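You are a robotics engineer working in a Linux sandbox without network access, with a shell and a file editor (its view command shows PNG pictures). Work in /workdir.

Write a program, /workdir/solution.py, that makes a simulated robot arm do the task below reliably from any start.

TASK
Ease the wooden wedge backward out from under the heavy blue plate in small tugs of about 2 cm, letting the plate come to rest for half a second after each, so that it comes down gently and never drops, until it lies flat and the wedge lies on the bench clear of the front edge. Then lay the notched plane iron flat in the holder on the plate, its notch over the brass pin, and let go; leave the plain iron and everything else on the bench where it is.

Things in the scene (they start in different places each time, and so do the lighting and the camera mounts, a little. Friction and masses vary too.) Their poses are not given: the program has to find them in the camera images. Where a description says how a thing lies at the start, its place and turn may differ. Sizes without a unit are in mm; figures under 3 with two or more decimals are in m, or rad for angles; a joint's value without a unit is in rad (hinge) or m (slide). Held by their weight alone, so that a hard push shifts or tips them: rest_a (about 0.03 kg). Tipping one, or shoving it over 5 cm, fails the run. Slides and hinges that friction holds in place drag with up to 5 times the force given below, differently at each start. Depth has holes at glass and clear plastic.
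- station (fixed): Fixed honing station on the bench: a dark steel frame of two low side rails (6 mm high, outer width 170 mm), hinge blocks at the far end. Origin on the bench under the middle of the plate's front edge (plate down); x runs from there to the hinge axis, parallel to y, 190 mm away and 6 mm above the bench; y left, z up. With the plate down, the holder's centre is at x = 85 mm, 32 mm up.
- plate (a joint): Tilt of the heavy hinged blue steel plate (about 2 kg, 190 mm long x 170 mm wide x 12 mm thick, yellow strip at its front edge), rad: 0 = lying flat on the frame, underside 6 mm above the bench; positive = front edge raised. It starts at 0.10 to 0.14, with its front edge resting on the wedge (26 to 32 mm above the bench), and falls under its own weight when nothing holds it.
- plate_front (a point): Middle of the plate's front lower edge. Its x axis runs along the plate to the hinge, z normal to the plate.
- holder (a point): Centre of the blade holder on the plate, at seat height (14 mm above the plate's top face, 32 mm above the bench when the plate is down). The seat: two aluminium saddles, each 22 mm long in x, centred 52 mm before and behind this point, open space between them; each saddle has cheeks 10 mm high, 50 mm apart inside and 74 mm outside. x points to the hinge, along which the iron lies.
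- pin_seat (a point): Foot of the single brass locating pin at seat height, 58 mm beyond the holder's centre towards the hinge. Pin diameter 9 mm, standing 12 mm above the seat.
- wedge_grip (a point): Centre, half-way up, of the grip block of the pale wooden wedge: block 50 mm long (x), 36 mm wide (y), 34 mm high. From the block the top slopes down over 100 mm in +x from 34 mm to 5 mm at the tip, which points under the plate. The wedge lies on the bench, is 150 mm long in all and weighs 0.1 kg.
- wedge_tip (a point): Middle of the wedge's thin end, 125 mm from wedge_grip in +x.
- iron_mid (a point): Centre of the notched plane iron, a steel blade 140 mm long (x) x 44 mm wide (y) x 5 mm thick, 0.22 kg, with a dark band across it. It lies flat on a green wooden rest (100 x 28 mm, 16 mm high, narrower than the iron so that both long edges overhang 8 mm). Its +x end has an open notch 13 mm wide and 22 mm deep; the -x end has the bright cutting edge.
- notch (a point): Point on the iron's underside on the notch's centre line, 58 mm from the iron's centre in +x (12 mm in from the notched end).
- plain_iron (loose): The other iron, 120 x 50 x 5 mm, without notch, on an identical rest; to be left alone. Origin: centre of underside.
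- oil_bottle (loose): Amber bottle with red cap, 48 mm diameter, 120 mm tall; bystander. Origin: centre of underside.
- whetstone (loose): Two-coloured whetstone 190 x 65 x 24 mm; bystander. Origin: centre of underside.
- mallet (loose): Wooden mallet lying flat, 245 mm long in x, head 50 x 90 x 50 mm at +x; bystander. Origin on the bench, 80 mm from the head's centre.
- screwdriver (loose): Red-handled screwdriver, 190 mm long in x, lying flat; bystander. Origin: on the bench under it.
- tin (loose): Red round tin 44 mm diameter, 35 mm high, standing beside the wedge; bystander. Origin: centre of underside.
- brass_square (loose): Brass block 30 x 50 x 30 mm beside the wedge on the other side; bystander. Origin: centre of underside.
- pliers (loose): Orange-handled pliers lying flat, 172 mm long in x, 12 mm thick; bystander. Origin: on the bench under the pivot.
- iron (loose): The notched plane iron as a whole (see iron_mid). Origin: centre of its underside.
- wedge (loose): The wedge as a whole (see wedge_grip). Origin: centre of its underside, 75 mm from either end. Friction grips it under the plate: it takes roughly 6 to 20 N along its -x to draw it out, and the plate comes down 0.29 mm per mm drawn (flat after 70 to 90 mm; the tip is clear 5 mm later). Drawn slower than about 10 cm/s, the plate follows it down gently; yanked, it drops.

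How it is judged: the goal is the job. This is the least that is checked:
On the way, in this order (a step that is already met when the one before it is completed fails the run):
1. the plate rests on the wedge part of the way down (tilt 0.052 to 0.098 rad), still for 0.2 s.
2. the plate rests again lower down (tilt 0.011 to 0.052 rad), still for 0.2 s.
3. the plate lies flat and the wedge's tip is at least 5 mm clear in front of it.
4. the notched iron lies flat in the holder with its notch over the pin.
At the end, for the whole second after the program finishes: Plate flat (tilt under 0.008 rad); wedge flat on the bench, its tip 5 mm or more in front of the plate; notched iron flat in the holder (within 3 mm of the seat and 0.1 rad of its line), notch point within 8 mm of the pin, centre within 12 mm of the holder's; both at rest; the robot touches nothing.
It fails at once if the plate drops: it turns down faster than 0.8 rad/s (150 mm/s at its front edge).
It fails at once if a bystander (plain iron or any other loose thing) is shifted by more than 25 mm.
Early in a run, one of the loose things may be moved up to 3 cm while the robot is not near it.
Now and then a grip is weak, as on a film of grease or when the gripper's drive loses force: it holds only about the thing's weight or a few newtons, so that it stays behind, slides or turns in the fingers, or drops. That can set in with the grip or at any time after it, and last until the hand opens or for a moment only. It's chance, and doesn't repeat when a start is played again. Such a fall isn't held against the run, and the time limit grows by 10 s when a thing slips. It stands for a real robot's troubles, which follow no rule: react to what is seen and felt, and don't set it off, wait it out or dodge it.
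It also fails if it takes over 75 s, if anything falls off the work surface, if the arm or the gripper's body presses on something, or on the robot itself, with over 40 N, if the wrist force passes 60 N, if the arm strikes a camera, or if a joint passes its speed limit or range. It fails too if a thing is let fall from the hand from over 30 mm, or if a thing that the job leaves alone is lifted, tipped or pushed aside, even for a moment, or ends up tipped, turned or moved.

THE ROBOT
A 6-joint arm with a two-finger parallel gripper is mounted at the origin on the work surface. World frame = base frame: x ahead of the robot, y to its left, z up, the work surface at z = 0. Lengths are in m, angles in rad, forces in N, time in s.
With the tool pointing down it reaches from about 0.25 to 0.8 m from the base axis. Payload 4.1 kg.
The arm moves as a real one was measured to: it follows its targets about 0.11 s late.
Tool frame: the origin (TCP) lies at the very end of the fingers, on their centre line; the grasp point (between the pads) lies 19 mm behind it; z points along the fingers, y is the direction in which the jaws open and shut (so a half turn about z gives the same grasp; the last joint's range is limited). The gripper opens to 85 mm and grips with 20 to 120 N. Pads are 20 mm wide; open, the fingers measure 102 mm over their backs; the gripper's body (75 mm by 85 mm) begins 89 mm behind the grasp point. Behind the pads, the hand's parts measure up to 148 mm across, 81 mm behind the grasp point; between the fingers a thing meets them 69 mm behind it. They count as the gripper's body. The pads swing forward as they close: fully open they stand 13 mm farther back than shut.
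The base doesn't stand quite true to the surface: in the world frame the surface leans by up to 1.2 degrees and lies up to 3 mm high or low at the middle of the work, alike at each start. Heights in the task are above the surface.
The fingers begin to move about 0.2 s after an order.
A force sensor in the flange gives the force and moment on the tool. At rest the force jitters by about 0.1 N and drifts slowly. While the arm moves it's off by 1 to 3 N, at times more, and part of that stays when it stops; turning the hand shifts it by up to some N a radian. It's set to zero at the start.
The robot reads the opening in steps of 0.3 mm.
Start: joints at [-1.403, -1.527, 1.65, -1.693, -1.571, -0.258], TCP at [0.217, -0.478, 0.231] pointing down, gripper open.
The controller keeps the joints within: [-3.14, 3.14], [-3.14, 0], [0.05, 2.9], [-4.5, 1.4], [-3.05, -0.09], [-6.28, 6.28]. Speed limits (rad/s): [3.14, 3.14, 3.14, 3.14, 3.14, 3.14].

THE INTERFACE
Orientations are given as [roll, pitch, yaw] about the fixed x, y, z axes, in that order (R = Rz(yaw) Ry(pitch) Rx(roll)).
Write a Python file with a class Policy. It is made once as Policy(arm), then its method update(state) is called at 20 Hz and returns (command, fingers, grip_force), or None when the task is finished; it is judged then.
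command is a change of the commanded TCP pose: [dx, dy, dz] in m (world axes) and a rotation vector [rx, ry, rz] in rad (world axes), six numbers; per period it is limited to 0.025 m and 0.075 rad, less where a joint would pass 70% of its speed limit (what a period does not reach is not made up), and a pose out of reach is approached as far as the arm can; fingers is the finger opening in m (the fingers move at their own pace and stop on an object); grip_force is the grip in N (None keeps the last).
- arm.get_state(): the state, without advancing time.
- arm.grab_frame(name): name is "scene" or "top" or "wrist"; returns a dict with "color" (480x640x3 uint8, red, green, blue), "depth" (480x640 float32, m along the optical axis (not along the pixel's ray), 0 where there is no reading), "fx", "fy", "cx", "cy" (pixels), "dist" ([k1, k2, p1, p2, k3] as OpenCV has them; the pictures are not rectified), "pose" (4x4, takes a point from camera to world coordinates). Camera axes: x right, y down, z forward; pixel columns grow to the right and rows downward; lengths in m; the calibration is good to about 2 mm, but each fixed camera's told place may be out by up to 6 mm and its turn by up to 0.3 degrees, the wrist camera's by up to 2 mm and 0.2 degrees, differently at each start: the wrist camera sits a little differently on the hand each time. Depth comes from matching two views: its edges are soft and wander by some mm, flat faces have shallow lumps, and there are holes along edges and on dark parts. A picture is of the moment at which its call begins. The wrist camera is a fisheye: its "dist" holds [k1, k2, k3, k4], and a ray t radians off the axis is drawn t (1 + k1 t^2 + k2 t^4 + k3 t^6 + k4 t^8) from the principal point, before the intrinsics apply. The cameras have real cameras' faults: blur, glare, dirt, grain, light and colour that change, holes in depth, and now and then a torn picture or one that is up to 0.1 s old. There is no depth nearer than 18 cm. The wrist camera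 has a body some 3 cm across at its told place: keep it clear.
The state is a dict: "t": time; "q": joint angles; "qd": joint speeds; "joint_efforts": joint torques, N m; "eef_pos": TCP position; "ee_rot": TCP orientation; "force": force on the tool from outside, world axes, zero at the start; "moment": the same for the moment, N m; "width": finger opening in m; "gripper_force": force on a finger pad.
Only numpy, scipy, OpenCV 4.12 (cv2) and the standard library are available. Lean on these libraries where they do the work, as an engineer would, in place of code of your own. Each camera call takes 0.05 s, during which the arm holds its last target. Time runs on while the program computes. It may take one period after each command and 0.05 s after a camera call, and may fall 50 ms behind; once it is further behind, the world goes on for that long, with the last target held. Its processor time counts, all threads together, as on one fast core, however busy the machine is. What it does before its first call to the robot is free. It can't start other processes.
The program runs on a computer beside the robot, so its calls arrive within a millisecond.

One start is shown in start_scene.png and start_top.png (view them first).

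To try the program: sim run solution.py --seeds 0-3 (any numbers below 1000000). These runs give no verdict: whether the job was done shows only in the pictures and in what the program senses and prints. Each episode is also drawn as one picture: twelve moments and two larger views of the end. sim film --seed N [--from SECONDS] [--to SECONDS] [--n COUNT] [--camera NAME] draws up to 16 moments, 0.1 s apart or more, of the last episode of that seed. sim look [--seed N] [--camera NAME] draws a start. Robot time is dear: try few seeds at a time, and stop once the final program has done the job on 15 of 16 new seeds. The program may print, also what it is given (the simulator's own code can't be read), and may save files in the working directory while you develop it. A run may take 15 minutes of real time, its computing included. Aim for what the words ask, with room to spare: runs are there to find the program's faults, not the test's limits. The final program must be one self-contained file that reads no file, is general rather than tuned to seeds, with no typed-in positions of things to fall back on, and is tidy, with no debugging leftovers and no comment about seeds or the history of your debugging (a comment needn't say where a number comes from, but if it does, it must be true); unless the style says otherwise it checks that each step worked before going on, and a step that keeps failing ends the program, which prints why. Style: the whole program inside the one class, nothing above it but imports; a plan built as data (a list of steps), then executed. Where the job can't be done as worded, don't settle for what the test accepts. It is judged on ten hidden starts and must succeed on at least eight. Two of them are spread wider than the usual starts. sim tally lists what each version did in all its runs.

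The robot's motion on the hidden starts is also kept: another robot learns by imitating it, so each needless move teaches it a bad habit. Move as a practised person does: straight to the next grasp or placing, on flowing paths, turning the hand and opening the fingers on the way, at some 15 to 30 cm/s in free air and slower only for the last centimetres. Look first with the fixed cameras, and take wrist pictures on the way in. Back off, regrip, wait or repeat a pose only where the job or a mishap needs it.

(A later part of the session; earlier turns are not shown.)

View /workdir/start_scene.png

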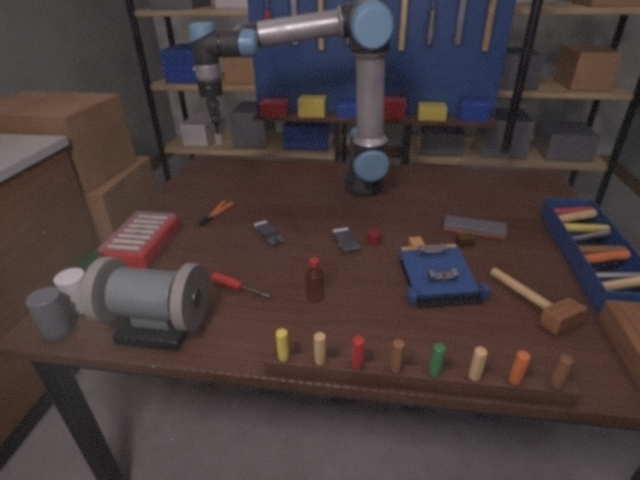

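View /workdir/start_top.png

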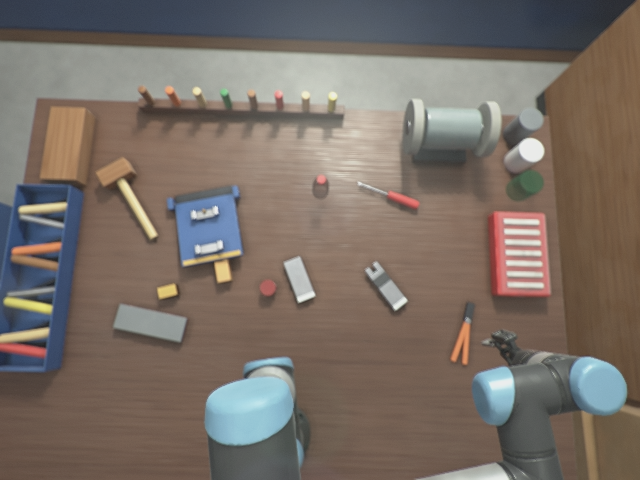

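```bash
cd /workdir; cat > solution.py <<'E'
from types import SimpleNamespace

import cv2
import numpy as np
from scipy.ndimage import gaussian_filter1d
from scipy.spatial.transform import Rotation


class Policy:
    """Eases the wedge out from under the plate, then lays the notched iron in the holder.

    Things are found by their shape in depth (top camera first, wrist camera on the way in)
    and then pinned down by their edges. Steps are generators that yield once a period. They
    move the arm by queueing smooth strokes, which overlap and add up to one flowing path.

    Poses are 4x4 matrices in metres; shapes are drawn in mm. The "hand" frame is the tool
    frame turned so that z points up, so it lines up with the frame of the thing it holds.
    """

    class Fault(Exception):
        """A step did not work; the message says why."""

    PERIOD = 0.05
    ARM_LAG = 0.15
    TRIES = 4

    CRUISE, CLIMB, DESCEND, TURN = 0.28, 0.20, 0.16, 1.0   # m/s, m/s, m/s, rad/s
    OPEN = 0.060
    GRIP_FORCE = 60.0
    TOUCH_FORCE, BUMP_FORCE = 5.0, 30.0

    WEDGE_WIDTH, IRON_WIDTH = 0.036, 0.044
    TUG, TUG_TIME, REST = 0.020, 0.65, 0.5
    TIP_CLEARANCE = 0.015
    WEDGE_GRASP = (0.0, 0.0, 0.009)      # TCP, from the bench under the grip block
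    IRON_GRASP = (-0.002, 0.0, -0.010)   # TCP, from the middle of the iron's underside
    HOLDER = (0.085, 0.0, 0.032)         # from the station's origin

    VERTICAL = np.array([0, 0, 1, 0, 0, 0])
    LEVEL = 1 - VERTICAL

    def __init__(self, arm):
        cv2.setNumThreads(1)
        self.arm = arm
        self.plan = [
            # what is done, how, and where to carry on if it fails
            ("survey the bench", self.survey, "survey the bench"),
            ("grip the wedge", self.grip_wedge, "grip the wedge"),
            ("ease the wedge out", self.ease_wedge_out, "grip the wedge"),
            ("let go of the wedge", self.release_wedge, "let go of the wedge"),
            ("grip the iron", self.grip_iron, "grip the iron"),
            ("lay the iron in the holder", self.lay_iron, "grip the iron"),
            ("let go of the iron", self.release_iron, "grip the iron"),
        ]
        self.running = self.execute()
        self.finished = False

        self.state = None
        self.sent = self.goal = None     # hand pose vectors: as commanded, and once all strokes end
        self.strokes = []
        self.opening = self.OPEN
        self.holding = None              # width of the thing in the fingers
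        self.forces = []

        self.rays = {}
        self.bench = np.zeros(3)         # plane z = a x + b y + c
        self.obstacles = None
        self.station = self.wedge = self.iron = None
        self.iron_in_hand = None
        self.iron_astray = False

    # ------------------------------------------------------------------ running the plan

    def update(self, state):
        self.state = state
        self.forces = self.forces[-3:] + [np.array(state["force"])]
        if self.sent is None:
            self.sent = self.vector(self.hand())
            self.goal = self.sent.copy()
        try:
            next(self.running)
        except StopIteration:
            return None
        return self.next_command(), self.opening, self.GRIP_FORCE

    def execute(self):
        names = [name for name, _, _ in self.plan]
        failures = dict.fromkeys(names, 0)
        index = 0
        while index < len(self.plan) and not self.finished:
            name, step, fallback = self.plan[index]
            try:
                yield from step()
                index += 1
            except self.Fault as fault:
                failures[name] += 1
                self.report(f"could not {name}: {fault}")
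                yield from self.halt()
                if failures[name] == self.TRIES:
                    self.report(f"giving up: '{name}' failed {self.TRIES} times")
                    return
                index = names.index(fallback)
        self.report("done")

    def report(self, text):
        print(f"{self.state['t']:5.1f} s  {text}")

    # ------------------------------------------------------------------ the steps

    def survey(self):
        """Find the station, the wedge and the notched iron with the top camera."""
        yield
        view = self.look("top")
        middle, around = np.array([0.5, 0.0]), np.arange(-np.pi, np.pi, np.pi / 16)
        _, xy, yaw = self.match(view, self.station_shape, middle, 0.5, around, 0.010)
        cost, xy, yaw = self.match(view, self.station_shape, xy, 0.02, yaw + self.fan(0.15, 11), 0.004)
        if cost > 70:
            raise self.Fault("no station in sight")
        self.station = self.on_plane(view.plane, xy, yaw) @ self.shift(-0.095, 0, 0)

        in_front = (self.station @ self.shift(-0.043, 0, 0))[:2, 3]
        cost, xy, _ = self.match(view, self.wedge_shape, in_front, 0.05, [yaw], 0.003)
        if cost > 90:
            raise self.Fault("no wedge in front of the plate")
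        self.wedge = self.on_plane(view.plane, xy, yaw)

        candidates = []
        rest = SimpleNamespace(relief=view.relief.copy())
        for _ in range(3):
            _, xy, yaw = self.match(rest, self.iron_shape, middle, 0.5, around[:16], 0.007)
            candidates.append(self.rate_iron(view, xy, 0.02, yaw))
            rest.relief[np.linalg.norm(rest.relief[:, :2] - xy, axis=1) < 0.06, 2] = 0
        cost, self.iron = min(candidates, key=lambda candidate: candidate[0])
        if cost > 55:
            raise self.Fault("no notched iron in sight")

        self.bench = view.plane
        self.obstacles = self.tall_points(view)

    def grip_wedge(self):
        yield from self.open_fingers()
        yield from self.approach(self.wedge_grasp, self.see_wedge, view_height=0.12, stand_off=0.04)
        if (yield from self.descend(self.wedge_grasp(), close_early=True)):
            raise self.Fault("the fingers came down on something")
        yield from self.close_on(self.WEDGE_WIDTH)

    def ease_wedge_out(self):
        """Tug and rest until the tip is clear, checking in each rest that the wedge came along."""
        unloaded = self.unloaded
        in_hand = np.linalg.inv(self.hand()) @ self.wedge
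        for _ in range(12):
            remaining = self.TIP_CLEARANCE - self.tip_gap()
            if remaining < 0.005:
                return
            length = remaining / max(1, np.ceil(remaining / self.TUG - 0.3))
            length = min(length, 1.1 * self.TUG)
            self.stroke(self.goal - np.r_[self.wedge[:3, 0] * length, 0, 0, 0], self.TUG_TIME)
            while self.strokes:
                self.keep_on_bench(self.state["force"][2] - unloaded[2])
                yield from self.tick()
            yield from self.wait(self.ARM_LAG + 0.05)
            rested = self.state["t"] + self.REST
            self.follow_wedge(self.hand() @ in_hand)
            while self.state["t"] < rested - self.ARM_LAG / 2:
                yield from self.tick()
            in_hand = np.linalg.inv(self.hand()) @ self.wedge
            if in_hand[0, 3] > 0.006 and self.tip_gap() < self.TIP_CLEARANCE - 0.005:
                self.report(f"the wedge slipped {in_hand[0, 3] * 1000:.0f} mm; taking a new grip")
                yield from self.open_fingers(self.WEDGE_WIDTH + 0.012)
                self.stroke(self.vector(self.wedge_grasp()), 0.45, self.LEVEL)
                yield from self.wait(0.45)
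                unloaded = self.force()
                yield from self.close_on(self.WEDGE_WIDTH)
                in_hand = np.linalg.inv(self.hand()) @ self.wedge
        raise self.Fault("the wedge does not come out")

    def release_wedge(self):
        """Open the fingers; meanwhile check that the plate is down and where the iron is now."""
        self.holding, self.opening = None, self.OPEN
        yield
        tilt = self.plate_tilt(self.look("scene"))
        if tilt > 0.04:
            raise self.Fault(f"the plate still stands at {tilt:.3f} rad")
        yield
        cost, iron = self.rate_iron(self.look("top"), self.iron[:2, 3], 0.045, self.vector(self.iron)[5])
        if cost < 35:
            self.iron = iron
        yield from self.open_fingers()

    def grip_iron(self):
        yield from self.open_fingers()
        if self.iron_astray:
            yield from self.search_iron()
            if self.iron_seated():
                self.finished = True
                return
        self.iron_astray = True
        yield from self.approach(self.iron_grasp, self.see_iron, view_height=0.10, stand_off=0.03)
        grasp = self.iron_grasp()
        if self.room_under_iron > 0.009:
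            if (yield from self.descend(grasp, close_early=True)):
                raise self.Fault("the fingers came down on something")
        else:
            # The iron lies on something: feel for that, then leave room for the pads' swing.
            yield from self.descend(grasp, feel=0.006)
            self.stroke(self.goal + 0.0032 * self.VERTICAL, 0.2)
        yield from self.close_on(self.IRON_WIDTH)
        self.iron_in_hand = self.shift(0, 0, 0)
        self.iron_in_hand[[0, 2], 3] = (np.linalg.inv(self.hand()) @ self.iron)[[0, 2], 3]

    def lay_iron(self):
        for _ in range(3):
            yield from self.approach(self.hand_at_holder, self.see_holder, view_height=0.062, stand_off=0.026)
            seat = self.hand_at_holder()
            touched = yield from self.descend(seat, feel=0.008)
            height = self.hand()[2, 3] - seat[2, 3]
            if touched and height < 0.005:
                return
            self.report(f"the iron stopped {height * 1000:.0f} mm above the seat")
        raise self.Fault("the iron does not go in")

    def release_iron(self):
        """Let go, draw the hand back and check on the way how the iron lies."""
        self.iron = self.hand() @ self.iron_in_hand
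        yield from self.open_fingers()
        self.stroke(self.goal + 0.08 * self.VERTICAL, 0.8)
        yield from self.wait(0.8)
        for _ in range(3):
            view = self.look("wrist")
            self.refine_station(view)
            if self.locate_iron(view, 0.02) and self.iron_seated():
                along, across, height, angle = self.seating()
                self.report(f"iron seated: notch {along * 1000:.1f} mm along and {across * 1000:.1f} mm across "
                            f"from the pin, {height * 1000:.1f} mm high, {angle:.3f} rad off")
                return
            yield
        raise self.Fault("the iron is not flat in the holder")

    # ------------------------------------------------------------------ parts of steps

    def wedge_grasp(self):
        return self.wedge @ self.shift(*self.WEDGE_GRASP)

    def iron_grasp(self):
        x, y, z = self.IRON_GRASP
        return self.iron @ self.shift(x, y, max(z, -self.room_under_iron - 0.001))

    room_under_iron = 0.016

    def hand_at_holder(self):
        return self.station @ self.shift(*self.HOLDER) @ np.linalg.inv(self.iron_in_hand)

    def tip_gap(self):
        """How far the wedge's tip is in front of the plate (negative while under it)."""
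        wedge = np.linalg.inv(self.station) @ self.wedge
        return -max((wedge @ [0.125, side, 0, 1])[0] for side in (-0.018, 0.018))

    def seating(self):
        """The notch's offset from the pin (along, across, up) and the iron's angle to the seat."""
        iron = np.linalg.inv(self.station @ self.shift(*self.HOLDER)) @ self.iron
        notch = (iron @ [0.058, 0, 0, 1])[:3] - [0.058, 0, 0]
        return (*notch, Rotation.from_matrix(iron[:3, :3]).magnitude())

    def iron_seated(self):
        along, across, height, angle = self.seating()
        return np.hypot(along, across) < 0.0065 and abs(height) < 0.003 and angle < 0.055

    def keep_on_bench(self, push):
        """Trim the height so that the wedge is neither lifted nor pressed hard on the bench."""
        excess = push - np.clip(push, 0.5, 5.0)
        self.goal[2] += np.clip(8e-6 * excess, -1e-4, 1e-4)

    def search_iron(self):
        """Stand back from where the iron was last known and look for it in any pose."""
        xy = self.iron[:2, 3] - 0.05 * self.hand()[:2, 0]
        for height, reach in ((0.16, 0.10), (0.26, 0.20)):
            self.travel(self.on_plane(self.bench, xy, self.goal[5]) @ self.shift(0, 0, height), height)
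            yield from self.wait(self.time_left() + self.ARM_LAG)
            for _ in range(2):
                if self.locate_iron(self.look("wrist"), reach, any_yaw=True):
                    return
                yield
        raise self.Fault("the iron is not to be seen")

    def open_fingers(self, opening=OPEN):
        self.holding, self.opening = None, opening
        for _ in range(30):
            if self.state["width"] > opening - 0.007:
                return
            yield
        raise self.Fault("the fingers do not open")

    def close_on(self, width):
        self.opening = 0.0
        for _ in range(30):
            yield from self.tick()
            if self.state["width"] < width - 0.006:
                break
            if self.state["width"] < width + 0.003 and self.state["gripper_force"] > 0.5 * self.GRIP_FORCE:
                break
        if abs(self.state["width"] - width) > 0.005:
            raise self.Fault(f"the fingers stopped at {self.state['width'] * 1000:.0f} mm")
        self.holding = width

    def approach(self, target, see, view_height, stand_off):
        """Travel to just above target(), correcting the path from wrist pictures on the way down."""
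        def above():
            return self.shift(0, 0, stand_off) @ target()

        arrival = self.travel(above(), target()[2, 3] + view_height)
        yield from self.wait(arrival)
        last = None
        for _ in range(7):
            if see(self.look("wrist")):
                seen = self.vector(above())
                change = seen - self.goal
                self.stroke(seen, max(0.3, self.duration(change, 0.12, ramp=0.25)))
                if last is not None and self.duration(seen - last, 1.0, ramp=0, turn=8.0) < 0.003:
                    yield from self.wait(self.time_left() - 0.3)
                    return
                last = seen
            yield from self.wait(max(0.15, self.time_left() - 0.7))
        raise self.Fault("the wrist camera does not find it")

    def descend(self, pose, feel=0.0, close_early=False):
        """Go down the last centimetres, then creep up to `feel` farther. True if stopped by a touch."""
        end = self.vector(pose)
        self.unloaded = self.force()
        if feel:
            self.stroke(end + 0.003 * self.VERTICAL, 0.85)
            self.stroke(end - feel * self.VERTICAL, (0.003 + feel) / 0.009 + 0.2, delay=0.6, ramp=0.2)
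        else:
            self.stroke(end, 0.65)
        while self.strokes:
            if close_early and self.time_left() < 0.1:
                self.opening = 0.0
            yield from self.tick()
            if self.state["force"][2] - self.unloaded[2] > self.TOUCH_FORCE * (1 if feel else 2):
                self.strokes.clear()
                self.goal = self.sent.copy()
                self.goal[2] = self.hand()[2, 3]
                yield
                return True
        return False

    # ------------------------------------------------------------------ motion

    def travel(self, pose, height):
        """Queue rise, crossing and descent to a pose; returns the time until the hand is over it."""
        end = self.vector(pose)
        start = self.goal.copy()
        apart = np.linalg.norm((end - start)[:2]) > 0.02
        clear = self.clear_height(start, end) if apart else start[2]
        height = max(height, end[2], clear if apart else 0)
        crossing = self.duration((end - start) * self.LEVEL, self.CRUISE)
        rise = height - start[2]
        delay = 0.0
        if rise > 0:
            rising = self.duration(rise * self.VERTICAL, self.CLIMB, ramp=0.35)
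            self.stroke(start + rise * self.VERTICAL, rising, ramp=0.35)
            delay = 0.5 * rising * np.clip((clear - start[2]) / rise / 0.7, 0, 1.4) if apart else 0.0
            crossing = max(crossing, rising - delay + 0.15)
        else:
            crossing = max(crossing, self.duration(rise * self.VERTICAL, self.DESCEND))
            self.stroke(start + rise * self.VERTICAL, crossing)
        self.stroke(end, crossing, self.LEVEL, delay)
        sinking = max(0.8, self.duration((end - self.goal) * self.VERTICAL, self.DESCEND))
        self.stroke(end, sinking, self.VERTICAL, max(0, delay + crossing - 0.3))
        return delay + crossing

    def clear_height(self, start, end):
        """TCP height at which the hand, and an iron in it, clear all that stands along the way."""
        length = 0.095 if self.holding else 0.04
        highest = 0.035
        for x, y, _, _, _, yaw in np.linspace(start, end, 25):
            dx, dy = (self.obstacles[:, :2] - [x, y]).T
            along, across = abs(dx * np.cos(yaw) + dy * np.sin(yaw)), abs(dy * np.cos(yaw) - dx * np.sin(yaw))
            fingers = self.obstacles[(along < length) & (across < 0.065), 2]
            knuckles = self.obstacles[(along < 0.06) & (across < 0.10), 2] - 0.05
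            highest = np.r_[highest, fingers, knuckles].max()
        return highest + 0.025 + self.bench @ [*(start[:2] + end[:2]) / 2, 1]

    def duration(self, change, speed, ramp=0.45, turn=TURN):
        return max(np.linalg.norm(change[:3]) / speed, np.linalg.norm(change[3:]) / turn) + ramp

    def stroke(self, end, duration, axes=1, delay=0.0, ramp=0.45):
        """Add a smooth move of the goal to `end` (along `axes`) to the moves under way."""
        change = (end - self.goal) * axes
        self.goal = self.goal + change
        self.strokes.append(SimpleNamespace(change=change, time=-delay, duration=duration,
                                            ramp=min(ramp, duration / 2)))

    def time_left(self):
        return max([stroke.duration - stroke.time for stroke in self.strokes], default=0.0)

    def next_command(self):
        def run_up(time, ramp):
            eased = np.clip(time, 0, ramp)
            return (eased - ramp / np.pi * np.sin(np.pi * eased / ramp)) / 2 + max(0, time - ramp)

        for stroke in self.strokes:
            stroke.time += self.PERIOD
        self.strokes = [stroke for stroke in self.strokes if stroke.time < stroke.duration - 1e-9]
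        target = self.goal.copy()
        for stroke in self.strokes:
            span = stroke.duration - stroke.ramp
            done = (run_up(stroke.time, stroke.ramp) - run_up(stroke.time - span, stroke.ramp)) / span
            target -= stroke.change * (1 - done)
        step = target - self.sent
        step /= max(1, np.linalg.norm(step[:3]) / 0.02, np.linalg.norm(step[3:]) / 0.06)
        before, self.sent = self.sent, self.sent + step
        turn = Rotation.from_euler("xyz", self.sent[3:]) * Rotation.from_euler("xyz", before[3:]).inv()
        self.velocity = step / self.PERIOD
        return np.r_[step[:3], turn.as_rotvec()]

    def tick(self):
        """Let one period pass, watching the grip and the wrist force."""
        yield
        if self.holding and self.state["width"] < self.holding - 0.008:
            if self.holding == self.IRON_WIDTH:
                self.iron = self.hand() @ self.iron_in_hand
            self.holding = None
            raise self.Fault("it slipped out of the fingers")
        if np.linalg.norm(self.state["force"]) > self.BUMP_FORCE + 15 * (self.holding == self.WEDGE_WIDTH):
            self.velocity = np.zeros(6)
            self.sent[:3] = self.sent[:3]
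            raise self.Fault("the hand met something")

    def wait(self, seconds):
        for _ in range(round(seconds / self.PERIOD)):
            yield from self.tick()

    def halt(self):
        """Brake to a stop."""
        self.strokes.clear()
        self.goal = self.sent.copy()
        for share in (0.75, 0.5, 0.25):
            self.goal = self.goal + self.braking * share * self.PERIOD if False else self.goal
            yield

    def force(self):
        return np.mean(self.forces, axis=0)

    # ------------------------------------------------------------------ poses

    def hand(self):
        pose = self.shift(*self.state["eef_pos"])
        pose[:3, :3] = Rotation.from_euler("xyz", self.state["ee_rot"]).as_matrix() @ np.diag([1, -1, -1])
        return pose

    def vector(self, pose):
        """Position, roll, pitch and yaw; the yaw is the turn nearest the hand's that the wrist allows."""
        angles = Rotation.from_matrix(pose[:3, :3]).as_euler("xyz")
        if self.goal is not None:
            angles[2] += 2 * np.pi * np.round((np.clip(self.goal[5], -1.5, 1.5) - angles[2]) / (2 * np.pi))
        return np.r_[pose[:3, 3], angles]

    @staticmethod
    def shift(x, y, z, pitch=0.0, yaw=0.0):
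        pose = np.eye(4)
        pose[:3, :3] = Rotation.from_euler("yz", [pitch, yaw]).as_matrix()
        pose[:3, 3] = x, y, z
        return pose

    def on_plane(self, plane, xy, yaw):
        up = np.array([-plane[0], -plane[1], 1])
        ahead = np.array([np.cos(yaw), np.sin(yaw), plane @ [np.cos(yaw), np.sin(yaw), 0]])
        axes = np.column_stack([ahead, np.cross(up, ahead), up])
        pose = self.shift(*xy, plane @ [*xy, 1])
        pose[:3, :3] = axes / np.linalg.norm(axes, axis=0)
        return pose

    @staticmethod
    def apply(pose, points):
        return points @ pose[:3, :3].T + pose[:3, 3]

    @staticmethod
    def fan(half, count):
        return np.linspace(-half, half, count)

    # ------------------------------------------------------------------ shapes (mm)

    @staticmethod
    def station_shape(x, y):
        """Heights about the plate's middle, and where they count."""
        x, y = x + 95, abs(y)
        saddles = (abs(abs(x - 85) - 52) < 11) * (y < 37) * (14 + 10 * (y > 25))
        heights = (x > 0) * (x < 190) * (y < 85) * (18 + 0.12 * (190 - x) + saddles)
        return heights, (x > -15) & (x < 185) & (y < 100) & ~((x < 0) & (y < 55)) & ~((x > 170) & (y > 85))

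    @staticmethod
    def wedge_shape(x, y):
        return 34.0 * (x > -25) * (abs(y) < 18), (x > -40) & (x < 22) & (abs(y) < 34)

    @staticmethod
    def iron_shape(x, y):
        blade = (abs(x) < 70) & (abs(y) < 22) & ~((x > 48) & (abs(y) < 6.5))
        return 21.0 * blade, (abs(x) < 82) & (abs(y) < 34)

    @staticmethod
    def plain_iron_shape(x, y):
        return 21.0 * (abs(x) < 60) * (abs(y) < 25), (abs(x) < 82) & (abs(y) < 34)

    # Edges of top faces: (height, corners in counter-clockwise order).
    WEDGE_EDGES = [(34, [(25, 18), (-25, 18), (-25, -18), (25, -18)])]
    IRON_EDGES = [(5, [(-70, -22), (70, -22), (70, -6.5), (48, -6.5), (48, 6.5), (70, 6.5), (70, 22),
                       (-70, 22), (-70, -22)])]
    IRON_FRONT_EDGES = [(5, [(20, -22), (70, -22), (70, -6.5), (48, -6.5), (48, 6.5), (70, 6.5), (70, 22),
                             (20, 22)])]
    PLATE_EDGES = [(18, [(190, 70), (190, 70.1)]), (18, [(190, -80), (190, 80)]),
                   (18, [(170, 85), (0, 85), (0, -85), (170, -85)])][1:] + [
        (42, [(x, y), (x + 22, y), (x + 22, y + 12), (x, y + 12), (x, y)]) for x in (22, 126) for y in (-37, 25)]

    # ------------------------------------------------------------------ finding things

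    def see_wedge(self, view):
        yaw = self.vector(self.wedge)[5]
        _, xy, yaw = self.match(view, self.wedge_shape, self.wedge[:2, 3], 0.04, yaw + self.fan(0.24, 9), 0.002)
        wedge, score = self.fit_edges(view, self.on_plane(view.plane, xy, yaw), self.WEDGE_EDGES, turn=0.1)
        if score < 0.4:
            return False
        # The top camera misplaces wedge and station alike, so the station starts from the same correction.
        station = self.station.copy()
        station[:2, 3] += wedge[:2, 3] - self.wedge[:2, 3]
        if not self.refine_station(view, search=True):
            return False
        self.wedge, self.bench = wedge, view.plane
        return True

    def follow_wedge(self, expected):
        """Update the wedge's pose from where its back edge is between the fingers."""
        view = self.look("wrist")
        back = [(34, [(-25, 12), (-25, -12)])]
        seen, score = self.fit_edges(view, expected @ self.shift(0.010, 0, 0), back, along=0.014, across=0, turn=0)
        self.wedge = seen if score > 0.3 else expected

    def refine_station(self, view, search=False):
        yaw = self.vector(self.station)[5]
        station = self.on_plane(view.plane, self.station[:2, 3], yaw)
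        if search:
            middle = (station @ self.shift(0.095, 0, 0))[:2, 3]
            _, xy, yaw = self.match(view, self.station_shape, middle, 0.021, yaw + self.fan(0.06, 5), 0.003, steps=True)
            station = self.on_plane(view.plane, xy, yaw) @ self.shift(-0.095, 0, 0)
        hinge = self.shift(0.19, 0, 0.006)
        tilted = hinge @ self.shift(0, 0, 0, pitch=self.plate_tilt(view, station)) @ np.linalg.inv(hinge)
        plate, score = self.fit_edges(view, station @ tilted, self.PLATE_EDGES, turn=0.03)
        if score < 0.2:
            return False
        self.station = plate @ np.linalg.inv(tilted)
        return True

    def plate_tilt(self, view, station=None):
        """The plate's tilt, from the height of its bare top beside the holder."""
        x, y, _ = self.apply(np.linalg.inv(self.station if station is None else station), view.points).T
        bare = (x > 15) & (x < 110) & (abs(abs(y) - 0.06) < 0.015) if False else (
            (x > 0.015) & (x < 0.11) & (abs(abs(y) - 0.06) < 0.015))
        if bare.sum() < 30:
            return 0.0
        return np.arctan(np.median((view.relief[bare, 2] - 0.018) / (0.19 - x[bare])))

    def rate_iron(self, view, xy, reach, yaw):
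        """Best notched iron near xy in a top view: its cost (low if unlike the plain iron) and pose."""
        _, xy, yaw = self.match(view, self.iron_shape, xy, reach, yaw + self.fan(0.3, 7), 0.005)
        yaws = yaw + self.fan(0.1, 5)
        plain, _, _ = self.match(view, self.plain_iron_shape, xy, 0.015, yaws, 0.003)
        band = np.array([(x, y, 0.005) for x in (0.016, 0.022, 0.028) for y in (-0.01, 0, 0.01)])
        options = []
        for flip in (0, np.pi):
            cost, at, heading = self.match(view, self.iron_shape, xy, 0.012, yaws + flip, 0.003)
            pose = self.on_plane(view.plane, at, heading) @ self.shift(0, 0, 0.016)
            dark, bare = (self.sample(view, self.apply(pose, band * [side, 1, 1])[None])[0].mean() for side in (1, -1))
            options.append((2 * cost - plain - 40 * (bare - dark) / (bare + dark + 1), pose))
        return min(options, key=lambda option: option[0])

    def see_iron(self, view):
        return self.locate_iron(view, 0.04)

    def locate_iron(self, view, reach, any_yaw=False):
        """Find the iron in a wrist view, at whatever height and slant it lies."""
        xy, yaw = self.iron[:2, 3], self.vector(self.iron)[5]
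        if any_yaw:
            _, xy, yaw = self.match(view, self.iron_shape, xy, reach, np.arange(0, np.pi, 0.07), 0.003, steps=True)
            reach = 0.01
        _, xy, yaw = self.match(view, self.iron_shape, xy, reach, yaw + self.fan(0.24, 9), 0.003, steps=True)
        x, y, _ = self.apply(np.linalg.inv(self.shift(*xy, 0, yaw=yaw)), view.points).T
        face = view.points[(abs(x) < 0.06) & (abs(y) < 0.016) & ((abs(x) < 0.044) | (abs(y) > 0.009))]
        if len(face) < 100:
            return False
        top = self.fit_plane(face, np.array([0, 0, np.median(face[:, 2])]), (0.03, 0.008, 0.003, 0.002))
        iron, score = max((self.fit_edges(view, self.on_plane(top, xy, yaw + flip) @ self.shift(0, 0, -0.005),
                                          self.IRON_EDGES, along=0.007, turn=0.06) for flip in (0, np.pi)),
                          key=lambda fit: fit[1])
        if score < 0.4:
            return False
        x, y, z = self.apply(np.linalg.inv(iron), view.points).T
        beside = z[(abs(x) < 0.014) & (abs(abs(y) - 0.033) < 0.007) & (z < 0.05)]
        if len(beside) > 20:
            self.room_under_iron = max(0.0, -np.percentile(beside, 90))
        self.iron, self.bench = iron, view.plane
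        return True

    def see_holder(self, view):
        """Measure the iron in the hand and the holder in one picture, so that camera errors cancel."""
        held, score = self.fit_edges(view, view.hand @ self.iron_in_hand, self.IRON_FRONT_EDGES, turn=0.02)
        if score > 0.25:
            self.iron_in_hand = np.linalg.inv(view.hand) @ held
        return self.refine_station(view)

    # ------------------------------------------------------------------ image tools

    def look(self, camera):
        """Take a picture; adds its world points, the bench plane and the heights above that."""
        self.state = self.arm.get_state()
        frame = self.arm.grab_frame(camera)
        view = SimpleNamespace(hand=self.hand(), fisheye=camera == "wrist", pose=np.array(frame["pose"]),
                               colour=frame["color"], depth=frame["depth"], dist=np.array(frame["dist"], float),
                               lens=np.array([[frame["fx"], 0, frame["cx"]], [0, frame["fy"], frame["cy"]], [0, 0, 1]]))
        stride = 1 if camera == "top" else 2
        if camera not in self.rays:
            rows, columns = np.mgrid[:view.depth.shape[0]:stride, :view.depth.shape[1]:stride]
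            pixels = np.dstack([columns, rows]).reshape(-1, 1, 2).astype(np.float32)
            rays = (cv2.fisheye if view.fisheye else cv2).undistortPoints(pixels, view.lens, view.dist)
            self.rays[camera] = cv2.convertPointsToHomogeneous(rays)[:, 0]
        depth = view.depth[::stride, ::stride].ravel()
        points = self.apply(view.pose.astype(np.float32), self.rays[camera] * depth[:, None])
        x, y, z = points.T
        view.points = points[(depth > 0) & (z > -0.05) & (z < 0.16) & (x > 0.1) & (x * x + y * y < 0.95 ** 2)]
        low = view.points[::7][view.points[::7, 2] < 0.04]
        if len(low) < 200:
            raise self.Fault(f"the {camera} camera does not see the bench")
        level = np.percentile(low[:, 2] - low[:, :2] @ self.bench[:2], 30)
        view.plane = self.fit_plane(low, np.r_[self.bench[:2], level], (0.010, 0.006, 0.004, 0.003, 0.003))
        view.relief = view.points.copy()
        view.relief[:, 2] -= view.points[:, :2] @ view.plane[:2] + view.plane[2]
        return view

    @staticmethod
    def fit_plane(points, plane, tolerances):
        basis = np.c_[points[:, :2], np.ones(len(points))]
        for tolerance in tolerances:
            near = abs(basis @ plane - points[:, 2]) < tolerance
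            if near.sum() > 10:
                plane = np.linalg.lstsq(basis[near], points[near, 2], rcond=None)[0]
        return plane

    @staticmethod
    def height_map(relief, centre, cells, cell):
        """Mean height (mm) in a square grid reaching `cells` from its centre, and which cells are known."""
        size = 2 * cells + 1
        near = relief[(abs(relief[:, 0] - centre[0]) < cells * cell) & (abs(relief[:, 1] - centre[1]) < cells * cell)]
        index = (np.round((near[:, :2] - centre) / cell).astype(int) + cells) @ [size, 1]
        count = np.bincount(index, minlength=size * size).reshape(size, size)
        total = np.bincount(index, near[:, 2] * 1000, size * size).reshape(size, size)
        return (total / np.maximum(count, 1)).astype(np.float32), count > 0

    def tall_points(self, view):
        centre, cells, cell = np.array([0.5, 0.0]), 90, 0.007
        heights, _ = self.height_map(view.relief, centre, cells, cell)
        heights = cv2.morphologyEx(heights, cv2.MORPH_OPEN, np.ones((2, 2), np.uint8))
        tall = heights > 30
        return np.c_[centre + (np.argwhere(tall) - cells) * cell, heights[tall] / 1000]

    def match(self, view, shape, centre, reach, yaws, cell, steps=False):
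        """Slide and turn a shape over the height map; returns the best cost, place and yaw.

        With `steps`, only the steps in height are compared, not the heights themselves.
        """
        def features(heights):
            if not steps:
                return np.clip(heights, 0, 70)[..., None]
            slope = np.dstack([cv2.Sobel(heights, -1, 1, 0), cv2.Sobel(heights, -1, 0, 1)]) / 4
            return 20 * slope / np.maximum(np.linalg.norm(slope, axis=2, keepdims=True), 5)

        unknown_cost = 100
        x, y = np.mgrid[-160:161:4, -160:161:4]
        half = int(np.hypot(x, y)[shape(x, y)[1]].max() / 1000 / cell) + 1
        cells = half + int(reach / cell)
        heights, known = self.height_map(view.relief, centre, cells, cell)
        if steps:
            # Holes beside an edge are its shadow: fill them from the lower side.
            for _ in range(3):
                lowest = cv2.erode(np.where(known, heights, np.float32(999)), None)
                heights, known = np.where(known, heights, lowest), lowest < 999
            known = cv2.erode(known.astype(np.uint8), None) > 0
        seen = features(heights)
        image = np.dstack([(seen ** 2).sum(2) - unknown_cost, seen, np.ones_like(heights)]) * known[..., None]
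        x, y = np.mgrid[-half:half + 1, -half:half + 1] * cell * 1000
        best = (np.inf, centre, 0.0)
        for yaw in yaws:
            model, counts = shape(x * np.cos(yaw) + y * np.sin(yaw), y * np.cos(yaw) - x * np.sin(yaw))
            model = model.astype(np.float32)
            model = features(model if steps else cv2.GaussianBlur(model, (0, 0), 0.003 / cell))
            kernel = np.dstack([np.ones_like(x), -2 * model, (model ** 2).sum(2)]) * (counts / counts.sum())[..., None]
            cost, _, (column, row), _ = cv2.minMaxLoc(cv2.matchTemplate(image, kernel.astype(np.float32), cv2.TM_CCORR))
            if cost + unknown_cost < best[0]:
                best = (cost + unknown_cost, centre + (np.array([row, column]) + half - cells) * cell, yaw)
        return best

    def sample(self, view, points):
        """For a 2-D array of world points: colour, whether the depth agrees, and whether in the picture."""
        local = self.apply(np.linalg.inv(view.pose), points)
        project = cv2.fisheye.projectPoints if view.fisheye else cv2.projectPoints
        pixels = project(local.reshape(-1, 1, 3), np.zeros(3), np.zeros(3), view.lens, view.dist)[0]
        pixels = pixels.reshape(*points.shape[:2], 2).astype(np.float32)
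        colour = cv2.remap(view.colour, pixels, None, cv2.INTER_LINEAR, borderMode=cv2.BORDER_REPLICATE)
        depth = cv2.remap(view.depth, pixels, None, cv2.INTER_NEAREST)
        inside = ((pixels > 0) & (pixels < np.array(view.depth.shape[::-1]) - 1)).all(2)
        return colour.astype(np.float32), abs(depth - local[..., 2]) < 0.003, inside

    def fit_edges(self, view, pose, outlines, along=0.005, across=0.005, turn=0.05):
        """Slide and turn a pose in its own plane until its edges lie on edges in colour and depth.

        Returns the pose and a score, near 1 if all edges in the picture show in both.
        """
        middles, tangents = [], []
        for height, corners in outlines:
            corners = np.array([(x, y, height) for x, y in corners]) / 1000
            for start, end in zip(corners, corners[1:]):
                count = max(1, round(np.linalg.norm(end - start) / 0.011))
                middles += [start + (end - start) * (piece + 0.5) / count for piece in range(count)]
                tangents += [(end - start) / count] * count
        middles, tangents = np.array(middles), np.array(tangents)
        normals = np.cross(tangents, [0, 0, 1]) / np.linalg.norm(tangents, axis=1, keepdims=True)

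        pitch = 0.0004
        offsets = np.arange(-max(along, across) - 0.003, max(along, across) + 0.003, pitch)
        points = (middles[:, None, None] + tangents[:, None, None] * self.fan(0.35, 4)[:, None, None]
                  + normals[:, None, None] * offsets[:, None])
        colour, on_face, inside = (
            values.reshape(*points.shape[:3], *values.shape[2:])
            for values in self.sample(view, self.apply(pose, points.reshape(-1, len(offsets), 3))))
        shown = inside.all((1, 2))
        if shown.sum() < 0.25 * len(shown):
            return pose, 0.0
        contrast = np.linalg.norm(gaussian_filter1d(colour.mean(1), 1.2, axis=1, order=1), axis=2)
        drop = -gaussian_filter1d(on_face.mean(1), 2.0, axis=1, order=1)
        response = (0.5 * contrast / (contrast.max(1, keepdims=True) + 1.5) + 3 * np.maximum(drop, 0))[shown]
        middles, normals = middles[shown], normals[shown]

        centre = middles.mean(0) * [1, 1, 0]
        effect = np.c_[normals[:, :2], np.cross(middles - centre, normals)[:, 2]]
        best, span = np.zeros(3), np.array([along, across, turn])
        for counts in ((29, 21, 13), (9, 9, 9)):
            axes = [self.fan(half, count if half else 1) for half, count in zip(span, counts)]
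            moves = best + np.stack(np.meshgrid(*axes), -1).reshape(-1, 3)
            columns = ((moves @ effect.T - offsets[0]) / pitch).astype(np.float32)
            rows = np.broadcast_to(np.arange(len(effect), dtype=np.float32), columns.shape)
            scores = cv2.remap(response.astype(np.float32), columns, rows, cv2.INTER_LINEAR).mean(1)
            best, span = moves[scores.argmax()], 2 * span / (np.array(counts) - 1)
        return pose @ self.shift(*(centre + [*best[:2], 0]), yaw=best[2]) @ self.shift(*-centre), scores.max()
E
cat > off.py <<'E'
import pickle,glob,time,cv2,numpy as np
from solution import Policy
np.set_printoptions(precision=1,suppress=True,linewidth=200)
class Arm:
    def get_state(s): return s.st
    def grab_frame(s,n): return s.f
class P(Policy):
    def fit_edges(s,*a,**k):
        r=super().fit_edges(*a,**k); s.sc.append(round(float(r[1]),2)); return r
    def match(s,*a,**k):
        r=super().match(*a,**k); s.sc.append(int(r[0])); return r
def mk():
    a=Arm();p=P(a);p.sc=[];return a,p
def v(p,T): return p.vector(T)*1000
if __name__=='__main__':
  for fn in sorted(glob.glob('d/h_*')):
    est,fr,log=pickle.load(open(fn,'rb'));a,p=mk();print(fn)
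    for tag,cam,a.st,a.f in fr:
        p.sc=[];t=time.time()
        if tag=='start':
            list(p.survey());print(v(p,p.station),v(p,p.wedge),v(p,p.iron),time.time()-t);continue
        w=p.look(cam)
        if cam=='scene': print('tilt',p.plate_tilt(w),time.time()-t);continue
        if cam=='top': print('top',p.rate_iron(w,p.iron[:2,3],.045,p.vector(p.iron)[5])[0],time.time()-t);continue
        if tag[0]=='w': r=p.see_wedge(w),v(p,p.wedge),v(p,p.station),round(p.plate_tilt(w),3)
        if tag[0]=='h': r=p.refine_station(w),v(p,p.station),round(p.plate_tilt(w),3)
        if tag[0]=='i': r=p.see_iron(w),v(p,p.iron),round(p.room_under_iron,4)
        print(tag[0],int(a.st['eef_pos'][2]*1000),*r,p.sc,int((time.time()-t)*1000))
E
OMP_NUM_THREADS=1 OPENBLAS_NUM_THREADS=1 python3 off.py
```

```text
d/h_118170.pkl
[551.7  42.6   7.3   3.9 -15.5 120. ] [518.   43.5   6.8   3.9 -15.5 120. ] [ 408.8 -157.1   20.     7.1  -14.3  -96.3] 0.5412077903747559
w 199 True [507.   41.5   2.4   1.3 -10.9 103.3] [540.2  38.8   3.1   3.9 -11.  109.8] 0.134 [39, 0.5, 72, 0.55] 69
w 187 True [504.2  41.8   2.2   1.  -10.8 132.5] [540.   38.5   3.    1.2 -10.8 109.8] 0.134 [31, 0.42, 76, 0.54] 65
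w 153 True [496.   41.4   1.9   1.5 -10.5  91.7] [540.6  38.4   2.7   1.8 -10.5 113.5] 0.135 [33, 0.45, 78, 0.55] 66
w 113 True [500.7  40.9   1.9   1.4 -10.5  90. ] [540.8  38.5   2.6   5.7 -10.7 118.3] 0.134 [34, 0.41, 83, 0.61] 65
w 89 True [499.3  41.3   1.8   1.4 -10.6  84.2] [541.7  38.6   2.5   0.5 -10.7 113.3] 0.133 [38, 0.42, 83, 0.6] 66
w 85 True [500.4  40.8   1.9   1.3 -10.5  95. ] [541.9  38.6   2.7   1.3 -10.6 114.5] 0.133 [39, 0.48, 86, 0.62] 66
top 21.364805 0.055674076080322266
tilt 0.13727239311288963 0.010942459106445312
h 199 True [540.   38.3   3.5   1.  -11.2 114.5] 0.135 [0.47] 22
h 187 True [539.8  38.4   3.1   0.6 -11.  110.8] 0.135 [0.46] 25
h 153 True [539.8  38.4   3.    0.8 -10.8 110.8] 0.135 [0.47] 22
h 113 True [540.1  38.8   2.6   1.  -11.3 110.8] 0.136 [0.48] 25
h 89 True [540.1  38.8   2.8   0.9 -11.1 110.8] 0.135 [0.47] 25
h 85 True [540.3  38.5   2.7   1.1 -11.5 113.3] 0.136 [0.48] 25
top -3.0241508 0.05745697021484375
tilt 0.13314874633234633 0.0051364898681640625
i 199 True [ 401.6 -158.3   16.1    9.5   -8.3  -86.3] 0.0148 [79, 0.54, 0.47] 51
i 187 True [ 401.1 -158.6   15.8   15.4  -12.8  -76.4] 0.0148 [71, 0.5, 0.43] 44
i 153 True [ 403.1 -158.7   15.8   12.7  -10.5  -76.4] 0.0145 [65, 0.52, 0.45] 44
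i 113 True [ 401.6 -158.6   15.6   -0.3   -9.5  -76.4] 0.0149 [77, 0.54, 0.49] 45
i 89 True [ 403.4 -158.3   15.5    2.2  -10.2  -73.8] 0.0149 [74, 0.6, 0.54] 41
i 85 True [ 402.6 -158.2   15.6    6.8  -10.4  -73.8] 0.0148 [73, 0.63, 0.54] 42
top 95.92787 0.04754042625427246
tilt 0.13651602318790076 0.004716634750366211
d/h_120253.pkl
[534.3  66.6  -7.   -1.2 -16.6 649. ] [485.1  49.6  -7.8  -1.2 -16.6 649. ] [ 395.8 -359.1    3.2    6.8  -15.1  150. ] 0.4658536911010742
w 199 True [483.6  38.5  -0.5  -7.3  -7.8 686.5] [532.8  50.9   0.2  -8.3  -7.9 669.1] 0.119 [36, 0.54, 68, 0.72] 62
w 187 True [483.2  38.6  -0.5  -7.2  -7.7 682.4] [532.6  51.2  -0.   -7.1  -7.8 669.1] 0.119 [37, 0.63, 70, 0.73] 55
w 153 True [481.7  37.5  -0.6  -6.8  -8.1 661.5] [532.8  51.1   0.2  -6.6  -8.  671.6] 0.119 [43, 0.58, 75, 0.74] 60
w 113 True [475.2  32.2  -0.5  -7.   -8.  674. ] [533.   51.2   0.2  -7.   -8.  671.6] 0.119 [44, 0.56, 74, 0.74] 58
w 89 True [481.3  36.7  -0.4  -7.1  -8.  668.2] [533.2  51.3   0.3  -7.1  -8.  671.6] 0.119 [46, 0.59, 81, 0.77] 57
w 85 True [476.1  32.6  -0.3  -7.1  -8.1 664.9] [533.4  51.5   0.4  -7.2  -8.1 671.6] 0.119 [49, 0.54, 82, 0.78] 69
top 16.066051 0.058048248291015625
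tilt 0.12206623873063725 0.01055765151977539
h 199 True [531.9  50.    1.1  -8.1  -8.4 670.4] 0.12 [0.59] 20
h 187 True [531.9  50.    0.7  -7.8  -8.4 670.4] 0.121 [0.62] 19
h 153 True [531.8  50.3   0.7  -8.1  -8.2 667.9] 0.121 [0.61] 16
h 113 True [532.1  50.5   0.8  -7.8  -8.4 667.9] 0.121 [0.67] 18
h 89 True [532.1  50.4   1.   -7.8  -8.6 670.4] 0.121 [0.63] 19
h 85 True [532.1  50.4   1.   -8.1  -8.5 670.4] 0.121 [0.62] 17
top 15.387421 0.048668861389160156
tilt 0.11918159842655625 0.004547834396362305
i 189 True [ 394.1 -365.7   12.7    5.1   -9.4  127.5] 0.015 [83, 0.66, 0.59] 46
i 177 True [ 394.2 -365.7   12.8   -4.2   -8.2  127.5] 0.0149 [76, 0.65, 0.55] 48
i 143 True [ 394.2 -365.5   12.7   -5.3  -10.   130. ] 0.015 [91, 0.65, 0.56] 48
i 103 True [ 394.6 -365.2   13.    -1.4   -6.5  127.5] 0.0151 [98, 0.68, 0.57] 49
i 79 True [ 394.9 -365.1   13.2   -2.    -3.5  127.5] 0.0154 [100, 0.68, 0.58] 50
i 75 True [ 395.3 -365.1   13.3   -8.3   -1.7  127.5] 0.0154 [94, 0.67, 0.58] 51
top 87.5935 0.056882381439208984
tilt 0.12167965740894172 0.005055665969848633
d/h_120809.pkl
[485.9  41.1   7.1   1.6 -18.4 136.3] [452.3  14.2   6.4   1.6 -18.4 136.3] [ 402.7 -448.1   19.6    5.9  -17.5 -100. ] 0.530031681060791
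w 199 True [438.7  10.2  -2.3  -3.3 -11.3 156.3] [475.4  35.6  -1.6  -4.7 -11.4 155.2] 0.13 [30, 0.48, 73, 0.7] 72
w 187 True [439.   10.1  -2.3  -3.1 -10.7 152.2] [475.2  35.7  -1.5  -3.1 -10.7 155.2] 0.13 [29, 0.53, 78, 0.69] 70
w 153 True [440.3  10.6  -2.2  -3.2 -10.6 162.2] [475.4  35.9  -1.5  -3.1 -10.6 155.2] 0.13 [34, 0.6, 81, 0.7] 68
w 113 True [431.7   9.7  -2.2  -3.1 -10.8 156.3] [476.4  36.3  -1.5  -3.1 -10.8 155.2] 0.129 [34, 0.53, 83, 0.59] 68
w 89 True [431.    9.6  -2.1  -3.1 -10.8 144.7] [475.6  36.2  -1.6  -3.2 -10.8 155.2] 0.13 [38, 0.5, 89, 0.77] 67
w 85 True [431.3   9.6  -2.   -3.2 -10.9 141.4] [476.   36.4  -1.2  -3.5 -10.8 154. ] 0.129 [39, 0.5, 89, 0.78] 68
top 6.764901 0.05690503120422363
tilt 0.11377931298016344 0.011690139770507812
h 199 True [474.5  35.7  -1.1  -3.8 -11.7 154. ] 0.131 [0.57] 24
h 187 True [474.1  36.1  -1.3  -3.8 -11.3 154. ] 0.131 [0.62] 24
h 153 True [474.1  36.1  -1.3  -3.8 -11.4 154. ] 0.132 [0.62] 23
h 113 True [474.4  36.5  -1.3  -3.8 -11.6 154. ] 0.132 [0.49] 23
h 89 True [474.4  36.5  -1.1  -3.7 -12.  154. ] 0.131 [0.62] 24
h 85 True [474.7  36.5  -1.1  -3.9 -12.1 154. ] 0.131 [0.61] 23
top 16.2142 0.05707597732543945
tilt 0.13266051363495404 0.005154132843017578
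i 189 True [ 388.  -448.1   11.5   -0.6   -9.9 -152.5] 0.0145 [77, 0.66, 0.57] 51
i 177 True [ 387.8 -447.8   11.3   -5.2  -13.2 -152.5] 0.014 [84, 0.63, 0.54] 51
i 143 True [ 387.8 -447.8   11.5   -5.2   -8.4 -152.5] 0.0132 [100, 0.65, 0.57] 51
i 102 True [ 389.7 -446.4   11.7    2.8   -9.5 -152.5] 0.015 [98, 0.51, 0.45] 51
i 78 True [ 388.8 -447.2   12.2    5.3    1.6 -152.5] 0.0157 [101, 0.66, 0.58] 51
i 74 True [ 388.7 -447.6   11.9    0.8   -6.6 -152.5] 0.0153 [98, 0.65, 0.56] 52
top 96.333664 0.05563807487487793
tilt 0.11681555704607376 0.005113363265991211
d/h_120913.pkl
[474.6 218.5   1.   -5.2 -13.5 452.7] [432.9 196.6   0.4  -5.2 -13.5 452.7] [ 396.8 -250.    15.3   12.3   -7.6 -931.7] 0.44426894187927246
w 199 True [431.  198.2   0.4  -5.2 -10.3 452.7] [472.1 219.5   1.2  -5.4 -10.3 451.5] 0.119 [31, 0.53, 73, 0.67] 59
w 187 True [433.7 199.7   0.3  -5.2  -9.7 452.7] [471.5 219.6   0.9  -5.7  -9.7 446.5] 0.12 [33, 0.68, 73, 0.64] 58
w 153 True [434.3 200.3   0.3  -5.1  -9.8 452.7] [472.1 219.7   0.9  -8.3  -9.9 449.2] 0.119 [64, 0.73, 81, 0.66] 54
w 113 True [422.  194.2   0.2  -5.  -10.  452.7] [472.4 220.2   0.8  -5.  -10.  449.2] 0.119 [71, 0.58, 78, 0.68] 57
w 89 True [423.8 195.2   0.2  -5.3 -10.  452.7] [472.4 220.2   0.9  -5.5 -10.1 446.7] 0.119 [86, 0.62, 82, 0.68] 56
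w 85 True [423.4 194.8   0.3  -5.1 -10.1 454.4] [472.4 220.2   1.   -8.3 -10.2 449.4] 0.119 [76, 0.59, 84, 0.71] 72
top 5.8295155 0.06264233589172363
tilt 0.1143642932587032 0.009050607681274414
h 199 True [471.  219.5   1.6  -5.7 -11.1 449.4] 0.12 [0.62] 16
h 188 True [471.  219.5   1.3  -5.5 -10.9 449.4] 0.12 [0.64] 17
h 153 True [471.  219.5   1.3  -5.6 -10.7 449.4] 0.12 [0.66] 17
h 113 True [471.3 219.6   1.2  -5.5 -10.8 449.4] 0.12 [0.63] 17
h 89 True [471.2 220.    1.4  -5.5 -11.2 449.4] 0.121 [0.62] 20
h 85 True [471.2 220.    1.4  -5.6 -11.3 449.4] 0.121 [0.57] 19
top 2.8359652 0.04690265655517578
tilt 0.12177259339094498 0.003457307815551758
i 189 True [ 397.1 -245.1   14.4    7.5   -4.1 -881.7] 0.0147 [64, 0.71, 0.61] 43
i 177 True [ 396.9 -245.3   14.2   10.8   -4.8 -876.7] 0.015 [69, 0.7, 0.6] 49
i 143 True [ 397.3 -245.    14.2   11.1   -4.5 -876.7] 0.0151 [71, 0.7, 0.62] 50
i 102 True [ 397.3 -245.    14.2    9.3   -5.7 -876.7] 0.0148 [68, 0.78, 0.68] 51
i 78 True [ 397.5 -244.9   14.2   13.1   -5.4 -879.2] 0.0152 [71, 0.76, 0.67] 46
i 74 True [ 397.8 -245.2   14.4   14.1   -5.5 -879.2] 0.0149 [74, 0.77, 0.67] 49
top 90.92859 0.053392887115478516
tilt 0.11812375537157835 0.004541158676147461
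```

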